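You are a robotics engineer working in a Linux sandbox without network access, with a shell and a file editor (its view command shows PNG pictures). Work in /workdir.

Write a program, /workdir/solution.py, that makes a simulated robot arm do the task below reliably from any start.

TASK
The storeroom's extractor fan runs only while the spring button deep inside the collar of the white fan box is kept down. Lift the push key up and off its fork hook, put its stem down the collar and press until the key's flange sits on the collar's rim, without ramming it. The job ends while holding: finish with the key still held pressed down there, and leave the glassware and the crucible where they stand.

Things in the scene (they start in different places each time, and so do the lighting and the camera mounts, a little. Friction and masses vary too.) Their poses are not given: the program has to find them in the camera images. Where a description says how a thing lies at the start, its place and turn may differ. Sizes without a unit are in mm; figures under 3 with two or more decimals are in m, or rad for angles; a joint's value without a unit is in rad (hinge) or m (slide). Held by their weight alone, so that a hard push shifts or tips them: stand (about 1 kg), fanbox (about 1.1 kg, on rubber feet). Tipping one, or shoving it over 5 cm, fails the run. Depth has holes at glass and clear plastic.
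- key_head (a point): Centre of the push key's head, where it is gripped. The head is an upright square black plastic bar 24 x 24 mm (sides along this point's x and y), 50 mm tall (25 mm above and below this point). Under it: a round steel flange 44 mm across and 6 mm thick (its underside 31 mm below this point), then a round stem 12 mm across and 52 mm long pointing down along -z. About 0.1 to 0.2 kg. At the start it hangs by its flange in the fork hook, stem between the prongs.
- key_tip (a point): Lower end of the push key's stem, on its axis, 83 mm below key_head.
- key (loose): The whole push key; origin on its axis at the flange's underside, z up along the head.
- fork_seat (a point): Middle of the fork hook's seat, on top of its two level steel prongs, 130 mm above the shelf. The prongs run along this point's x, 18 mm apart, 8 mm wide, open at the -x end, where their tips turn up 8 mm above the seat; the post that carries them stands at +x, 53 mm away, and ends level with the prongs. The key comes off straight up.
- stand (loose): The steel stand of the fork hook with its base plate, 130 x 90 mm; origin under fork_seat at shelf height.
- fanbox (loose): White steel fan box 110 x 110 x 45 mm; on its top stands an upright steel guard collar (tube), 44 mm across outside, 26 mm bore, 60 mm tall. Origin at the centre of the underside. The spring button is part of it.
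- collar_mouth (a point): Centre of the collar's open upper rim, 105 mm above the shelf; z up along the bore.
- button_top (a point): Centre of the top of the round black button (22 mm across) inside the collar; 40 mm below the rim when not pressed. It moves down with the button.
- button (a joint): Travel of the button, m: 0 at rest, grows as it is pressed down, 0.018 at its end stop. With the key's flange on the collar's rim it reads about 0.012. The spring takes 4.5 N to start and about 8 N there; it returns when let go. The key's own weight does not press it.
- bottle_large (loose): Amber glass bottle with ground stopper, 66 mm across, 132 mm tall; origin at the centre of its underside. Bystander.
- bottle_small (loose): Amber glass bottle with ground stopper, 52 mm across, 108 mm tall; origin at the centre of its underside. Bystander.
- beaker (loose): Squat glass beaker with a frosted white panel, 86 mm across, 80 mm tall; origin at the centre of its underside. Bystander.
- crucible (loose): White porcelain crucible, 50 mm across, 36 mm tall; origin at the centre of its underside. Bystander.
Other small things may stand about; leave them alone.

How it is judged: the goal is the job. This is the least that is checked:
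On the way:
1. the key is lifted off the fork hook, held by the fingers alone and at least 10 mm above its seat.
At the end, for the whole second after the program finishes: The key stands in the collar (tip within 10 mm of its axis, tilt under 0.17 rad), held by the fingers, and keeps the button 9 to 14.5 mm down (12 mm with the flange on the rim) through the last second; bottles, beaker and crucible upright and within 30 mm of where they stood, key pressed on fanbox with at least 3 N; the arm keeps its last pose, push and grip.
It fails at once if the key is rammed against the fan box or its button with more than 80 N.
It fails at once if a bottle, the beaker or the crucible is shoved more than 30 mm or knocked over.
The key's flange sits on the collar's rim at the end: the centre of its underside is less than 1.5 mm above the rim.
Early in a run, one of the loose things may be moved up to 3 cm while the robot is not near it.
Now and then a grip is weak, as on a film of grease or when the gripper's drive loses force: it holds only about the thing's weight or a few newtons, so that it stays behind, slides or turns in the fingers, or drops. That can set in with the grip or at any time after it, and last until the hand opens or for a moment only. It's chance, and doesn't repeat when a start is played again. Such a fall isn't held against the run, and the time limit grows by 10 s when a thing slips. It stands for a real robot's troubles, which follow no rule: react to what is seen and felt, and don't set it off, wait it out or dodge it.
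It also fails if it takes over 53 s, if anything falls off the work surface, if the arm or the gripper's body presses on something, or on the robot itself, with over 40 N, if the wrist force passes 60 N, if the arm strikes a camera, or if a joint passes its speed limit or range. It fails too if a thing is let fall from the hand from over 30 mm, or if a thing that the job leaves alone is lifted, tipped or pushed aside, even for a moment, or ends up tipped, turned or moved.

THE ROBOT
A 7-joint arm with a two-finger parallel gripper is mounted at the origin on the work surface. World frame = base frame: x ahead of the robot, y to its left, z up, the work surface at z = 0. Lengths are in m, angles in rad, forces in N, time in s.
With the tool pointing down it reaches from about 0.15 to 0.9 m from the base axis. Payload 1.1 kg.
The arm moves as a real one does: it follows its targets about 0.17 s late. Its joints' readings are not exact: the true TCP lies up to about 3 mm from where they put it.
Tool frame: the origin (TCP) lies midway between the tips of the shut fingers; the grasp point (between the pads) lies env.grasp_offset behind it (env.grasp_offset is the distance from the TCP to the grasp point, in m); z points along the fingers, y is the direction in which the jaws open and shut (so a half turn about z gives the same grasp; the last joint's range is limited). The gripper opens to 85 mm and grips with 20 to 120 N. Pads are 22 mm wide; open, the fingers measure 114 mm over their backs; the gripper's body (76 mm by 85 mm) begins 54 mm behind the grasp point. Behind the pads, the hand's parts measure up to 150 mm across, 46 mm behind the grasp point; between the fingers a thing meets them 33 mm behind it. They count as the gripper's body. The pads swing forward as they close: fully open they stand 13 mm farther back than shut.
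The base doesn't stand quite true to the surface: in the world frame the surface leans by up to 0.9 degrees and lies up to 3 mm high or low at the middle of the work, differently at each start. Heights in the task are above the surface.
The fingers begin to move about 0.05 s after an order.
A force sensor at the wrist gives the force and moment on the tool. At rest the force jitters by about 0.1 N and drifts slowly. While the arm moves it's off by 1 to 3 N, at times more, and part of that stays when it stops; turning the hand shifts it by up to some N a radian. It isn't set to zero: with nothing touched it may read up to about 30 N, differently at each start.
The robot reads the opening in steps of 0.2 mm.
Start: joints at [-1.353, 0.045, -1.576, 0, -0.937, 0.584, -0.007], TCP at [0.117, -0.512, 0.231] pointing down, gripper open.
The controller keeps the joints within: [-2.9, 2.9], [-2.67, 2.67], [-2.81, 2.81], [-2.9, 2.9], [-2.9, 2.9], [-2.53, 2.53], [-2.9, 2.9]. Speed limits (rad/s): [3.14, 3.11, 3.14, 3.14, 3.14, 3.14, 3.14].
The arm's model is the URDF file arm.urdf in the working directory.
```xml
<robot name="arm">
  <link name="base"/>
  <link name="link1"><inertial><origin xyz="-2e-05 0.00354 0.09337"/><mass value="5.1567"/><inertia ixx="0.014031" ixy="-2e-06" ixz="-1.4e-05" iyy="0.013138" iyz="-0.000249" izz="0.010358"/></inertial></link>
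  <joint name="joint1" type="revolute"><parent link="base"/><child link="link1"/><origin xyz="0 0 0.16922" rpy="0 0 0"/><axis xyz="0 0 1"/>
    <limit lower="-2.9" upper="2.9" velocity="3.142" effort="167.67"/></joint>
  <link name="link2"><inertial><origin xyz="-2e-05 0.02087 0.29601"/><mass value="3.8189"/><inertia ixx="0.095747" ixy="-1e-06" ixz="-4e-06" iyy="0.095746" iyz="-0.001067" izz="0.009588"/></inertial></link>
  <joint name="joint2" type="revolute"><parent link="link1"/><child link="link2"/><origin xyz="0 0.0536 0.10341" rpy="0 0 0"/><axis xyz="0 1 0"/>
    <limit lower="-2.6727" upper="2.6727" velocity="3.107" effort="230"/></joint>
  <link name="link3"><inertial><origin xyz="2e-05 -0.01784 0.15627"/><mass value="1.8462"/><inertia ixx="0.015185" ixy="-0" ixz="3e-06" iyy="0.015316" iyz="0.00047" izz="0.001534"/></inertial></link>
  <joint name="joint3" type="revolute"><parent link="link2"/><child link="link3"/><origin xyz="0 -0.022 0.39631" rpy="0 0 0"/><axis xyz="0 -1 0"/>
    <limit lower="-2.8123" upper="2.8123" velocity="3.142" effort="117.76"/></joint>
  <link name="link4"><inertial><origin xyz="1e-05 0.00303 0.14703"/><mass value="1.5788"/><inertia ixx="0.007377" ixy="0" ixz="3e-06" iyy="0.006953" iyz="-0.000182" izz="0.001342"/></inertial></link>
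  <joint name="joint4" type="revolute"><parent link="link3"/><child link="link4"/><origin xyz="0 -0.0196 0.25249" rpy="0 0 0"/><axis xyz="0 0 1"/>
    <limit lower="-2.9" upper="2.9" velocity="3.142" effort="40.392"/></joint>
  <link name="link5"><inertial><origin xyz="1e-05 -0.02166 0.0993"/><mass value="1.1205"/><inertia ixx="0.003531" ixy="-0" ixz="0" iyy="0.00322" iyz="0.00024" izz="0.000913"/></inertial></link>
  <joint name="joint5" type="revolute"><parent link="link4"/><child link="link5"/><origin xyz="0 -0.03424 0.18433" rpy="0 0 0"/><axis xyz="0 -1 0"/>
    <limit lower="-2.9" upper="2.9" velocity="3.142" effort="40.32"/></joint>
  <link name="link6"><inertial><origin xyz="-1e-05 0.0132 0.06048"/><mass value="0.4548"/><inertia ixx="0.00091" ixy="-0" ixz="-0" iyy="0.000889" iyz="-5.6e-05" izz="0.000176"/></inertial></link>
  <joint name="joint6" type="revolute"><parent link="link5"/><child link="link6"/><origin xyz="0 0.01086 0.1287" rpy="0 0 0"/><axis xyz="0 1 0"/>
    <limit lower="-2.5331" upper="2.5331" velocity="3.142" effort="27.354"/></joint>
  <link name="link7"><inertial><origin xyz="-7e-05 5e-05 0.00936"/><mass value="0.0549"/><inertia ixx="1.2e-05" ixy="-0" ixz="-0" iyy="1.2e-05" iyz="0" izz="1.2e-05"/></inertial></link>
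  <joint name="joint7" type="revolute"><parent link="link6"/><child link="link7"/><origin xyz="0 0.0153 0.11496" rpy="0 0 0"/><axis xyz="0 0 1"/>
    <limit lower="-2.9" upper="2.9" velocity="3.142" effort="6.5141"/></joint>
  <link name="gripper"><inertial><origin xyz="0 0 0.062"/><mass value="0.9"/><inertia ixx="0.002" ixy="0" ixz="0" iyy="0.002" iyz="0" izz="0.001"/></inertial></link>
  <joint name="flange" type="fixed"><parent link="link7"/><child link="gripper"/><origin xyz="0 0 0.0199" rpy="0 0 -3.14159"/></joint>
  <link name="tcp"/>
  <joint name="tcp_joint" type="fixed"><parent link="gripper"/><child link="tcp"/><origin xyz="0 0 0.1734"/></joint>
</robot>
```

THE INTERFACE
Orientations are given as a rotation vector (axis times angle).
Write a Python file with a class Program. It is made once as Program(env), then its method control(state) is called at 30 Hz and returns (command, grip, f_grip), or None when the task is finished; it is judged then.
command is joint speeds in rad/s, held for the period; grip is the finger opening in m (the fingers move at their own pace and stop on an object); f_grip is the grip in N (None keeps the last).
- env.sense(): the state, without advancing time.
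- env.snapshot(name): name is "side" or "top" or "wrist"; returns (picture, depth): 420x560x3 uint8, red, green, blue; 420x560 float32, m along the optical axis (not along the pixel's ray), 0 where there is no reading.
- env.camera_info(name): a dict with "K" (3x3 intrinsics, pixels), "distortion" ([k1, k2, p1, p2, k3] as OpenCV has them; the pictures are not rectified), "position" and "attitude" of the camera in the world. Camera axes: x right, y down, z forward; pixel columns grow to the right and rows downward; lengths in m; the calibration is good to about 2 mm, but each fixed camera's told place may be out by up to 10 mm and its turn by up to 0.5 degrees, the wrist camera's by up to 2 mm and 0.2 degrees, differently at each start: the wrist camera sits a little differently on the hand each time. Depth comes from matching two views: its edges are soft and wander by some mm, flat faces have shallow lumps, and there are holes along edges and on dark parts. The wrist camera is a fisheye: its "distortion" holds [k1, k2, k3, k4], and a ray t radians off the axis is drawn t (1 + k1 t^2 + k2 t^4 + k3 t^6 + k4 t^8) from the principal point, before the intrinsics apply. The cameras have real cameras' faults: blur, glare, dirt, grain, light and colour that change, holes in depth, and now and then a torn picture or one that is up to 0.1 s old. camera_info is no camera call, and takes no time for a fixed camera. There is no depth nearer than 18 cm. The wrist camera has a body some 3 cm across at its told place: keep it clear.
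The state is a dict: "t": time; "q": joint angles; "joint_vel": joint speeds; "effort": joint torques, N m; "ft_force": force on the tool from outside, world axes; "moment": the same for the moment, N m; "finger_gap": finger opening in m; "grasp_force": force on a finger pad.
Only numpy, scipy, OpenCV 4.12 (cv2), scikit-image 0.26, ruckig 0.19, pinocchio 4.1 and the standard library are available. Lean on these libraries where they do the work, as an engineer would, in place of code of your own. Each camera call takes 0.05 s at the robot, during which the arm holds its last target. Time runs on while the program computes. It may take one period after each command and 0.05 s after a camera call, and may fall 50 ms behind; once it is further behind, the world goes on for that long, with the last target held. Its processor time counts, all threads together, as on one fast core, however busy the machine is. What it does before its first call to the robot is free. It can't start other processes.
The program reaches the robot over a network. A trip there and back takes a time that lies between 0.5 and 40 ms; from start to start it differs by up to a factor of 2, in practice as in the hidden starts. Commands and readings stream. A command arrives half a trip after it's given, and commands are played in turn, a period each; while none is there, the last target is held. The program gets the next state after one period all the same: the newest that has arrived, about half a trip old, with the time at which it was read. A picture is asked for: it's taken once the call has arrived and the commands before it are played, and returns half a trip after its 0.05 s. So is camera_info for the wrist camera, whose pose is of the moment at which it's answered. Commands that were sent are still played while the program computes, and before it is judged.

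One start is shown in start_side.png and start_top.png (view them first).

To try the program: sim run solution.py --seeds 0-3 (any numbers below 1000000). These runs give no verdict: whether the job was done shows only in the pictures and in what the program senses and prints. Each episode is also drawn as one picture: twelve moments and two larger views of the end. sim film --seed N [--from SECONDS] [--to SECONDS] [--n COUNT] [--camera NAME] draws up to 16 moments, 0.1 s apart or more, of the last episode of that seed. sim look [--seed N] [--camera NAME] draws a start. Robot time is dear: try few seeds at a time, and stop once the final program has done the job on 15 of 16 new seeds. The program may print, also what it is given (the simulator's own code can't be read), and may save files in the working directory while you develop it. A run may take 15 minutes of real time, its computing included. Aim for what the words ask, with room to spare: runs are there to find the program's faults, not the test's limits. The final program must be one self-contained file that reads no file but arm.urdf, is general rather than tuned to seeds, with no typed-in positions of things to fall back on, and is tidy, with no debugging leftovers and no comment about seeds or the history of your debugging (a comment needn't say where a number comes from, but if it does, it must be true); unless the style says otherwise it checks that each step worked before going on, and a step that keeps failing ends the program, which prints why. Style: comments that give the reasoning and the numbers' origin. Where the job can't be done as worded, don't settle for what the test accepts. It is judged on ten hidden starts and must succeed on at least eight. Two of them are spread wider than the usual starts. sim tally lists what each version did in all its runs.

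View /workdir/start_side.png

View /workdir/start_top.png

```bash
cd /workdir; ls -la; sim --help; sim run --help; sim look --help; sim film --help; nproc; python3 -V
```

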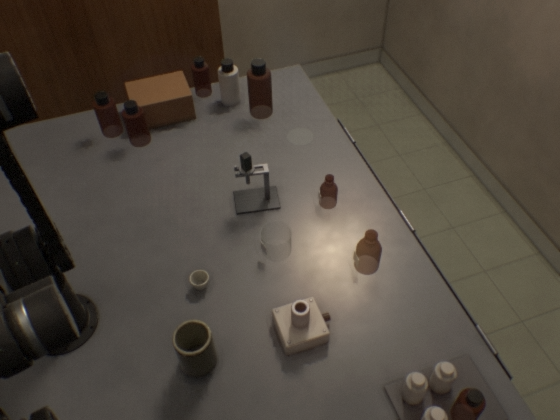

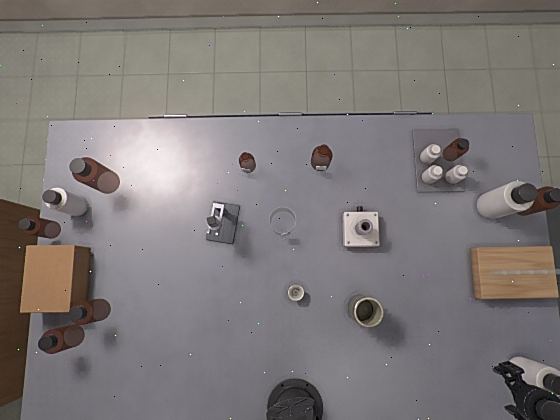

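```text
total 564
drwxr-xr-x  3 agent agent   4096 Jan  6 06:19 .
drwxr-xr-x 23 root  root    4096 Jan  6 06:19 ..
-rw-r--r--  1 agent agent   3468 Jan  1  1970 arm.urdf
drwxr-xr-x  2 agent agent   4096 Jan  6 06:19 pics
-rw-r--r--  1 agent agent 277677 Jan  1  1970 start_side.png
-rw-r--r--  1 agent agent 280017 Jan  1  1970 start_top.png
usage: sim [-h] {run,look,film,tally} ...

positional arguments:
  {run,look,film,tally}

options:
  -h, --help            show this help message and exit
usage: sim run [-h] [--seeds SEEDS] [--film] program

positional arguments:
  program

options:
  -h, --help     show this help message and exit
  --seeds SEEDS
  --film
usage: sim look [-h] [--seed SEED] [--camera CAMERA]

options:
  -h, --help       show this help message and exit
  --seed SEED
  --camera CAMERA
usage: sim film [-h] [--seed SEED] [--from START] [--to STOP] [--n N]
                [--camera CAMERA]

options:
  -h, --help       show this help message and exit
  --seed SEED
  --from START
  --to STOP
  --n N
  --camera CAMERA
4
Python 3.13.15
```

```bash
cd /workdir; ls pics; mkdir -p dev; cat > dev/probe.py <<'E'
import numpy as np, pickle, time, os
class Program:
    def __init__(s, env):
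        s.env=env
        print([a for a in dir(env) if not a.startswith('_')], env.grasp_offset)
        s.n=0
    def control(s, st):
        e=s.env
        print(st)
        d={'st':st}
        for c in ['top','side','wrist']:
            d[c]=(e.snapshot(c), e.camera_info(c)); print(c,d[c][1], e.sense()['t'])
        pickle.dump(d,open('/workdir/dev/p_%d.pkl'%int(time.time()*1000),'wb'))
        return None
E
sim run dev/probe.py --seeds 0; for s in 1 2 3 4 5 6; do sim look --seed $s --camera top; done; ls pics dev
```

```text
seed 0: ran (1.5 s)
  peaks (forces smoothed over 0.04 s; joint_speed as a share of its limit): {'wrist_N': 0.06, 'joint_speed': 0.0}
  printed:
    ['Unreachable', 'camera_info', 'grasp_offset', 'sense', 'snapshot'] 0.0187
    {'t': 0.0, 'q': array([-1.35351950e+00,  4.51853018e-02, -1.57647918e+00,  8.71098384e-05,
           -9.36935769e-01,  5.84347452e-01, -7.46013521e-03]), 'joint_vel': array([-0.00061768, -0.00020986, -0.00062386, -0.00020993,  0.0006054 ,
            0.00141107,  0.00020682]), 'effort': array([-8.67698870e-02, -2.92191886e+01,  2.68837165e+01, -7.10288707e-01,
            1.56219237e+00, -1.19216969e-02,  3.10071118e-02]), 'ft_force': array([  3.17637068,   6.03753379, -10.10856604]), 'moment': array([ 0.20963242, -0.01383225,  0.05588782]), 'grasp_force': 0.0, 'finger_gap': 0.085386}
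    top {'K': array([[381.2375 ,   0.     , 283.7525 ],
           [  0.     , 380.765  , 210.59375],
           [  0.     ,   0.     ,   1.     ]]), 'distortion': array([-0.05472,  0.05893, -0.00073,  0.0007 , -0.01938]), 'position': array([0.41085228, 0.02053955, 1.2451708 ]), 'attitude': array([-2.11767235,  2.1405339 , -0.17658235])} 0.0583
    side {'K': array([[533.16666667,   0.        , 286.26666667],
           [  0.        , 533.16666667, 221.4       ],
           [  0.        ,   0.        ,   1.        ]]), 'distortion': array([-0.0038,  0.    ,  0.    ,  0.    ,  0.    ]), 'position': array([ 0.30895639, -0.84260351,  1.12230595]), 'attitude': array([-2.3746163 ,  0.39012253, -0.14944903])} 0.125
    wrist {'K': array([[189.95666667,   0.        , 280.20583333],
           [  0.        , 169.06166667, 212.48666667],
           [  0.        ,   0.        ,   1.        ]]), 'distortion': array([-0.01477, -0.03108,  0.00975, -0.00104]), 'position': array([ 0.11827648, -0.58984191,  0.37213202]), 'attitude': array([ 0.34554882, -3.05027968, -0.47836377])} 0.2
1 run
picture: /workdir/pics/look_1.png
picture: /workdir/pics/look_2.png
picture: /workdir/pics/look_3.png
picture: /workdir/pics/look_4.png
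picture: /workdir/pics/look_5.png
picture: /workdir/pics/look_6.png
dev:
p_1799216409517.pkl
probe.py

pics:
look_1.png
look_2.png
look_3.png
look_4.png
look_5.png
look_6.png
```

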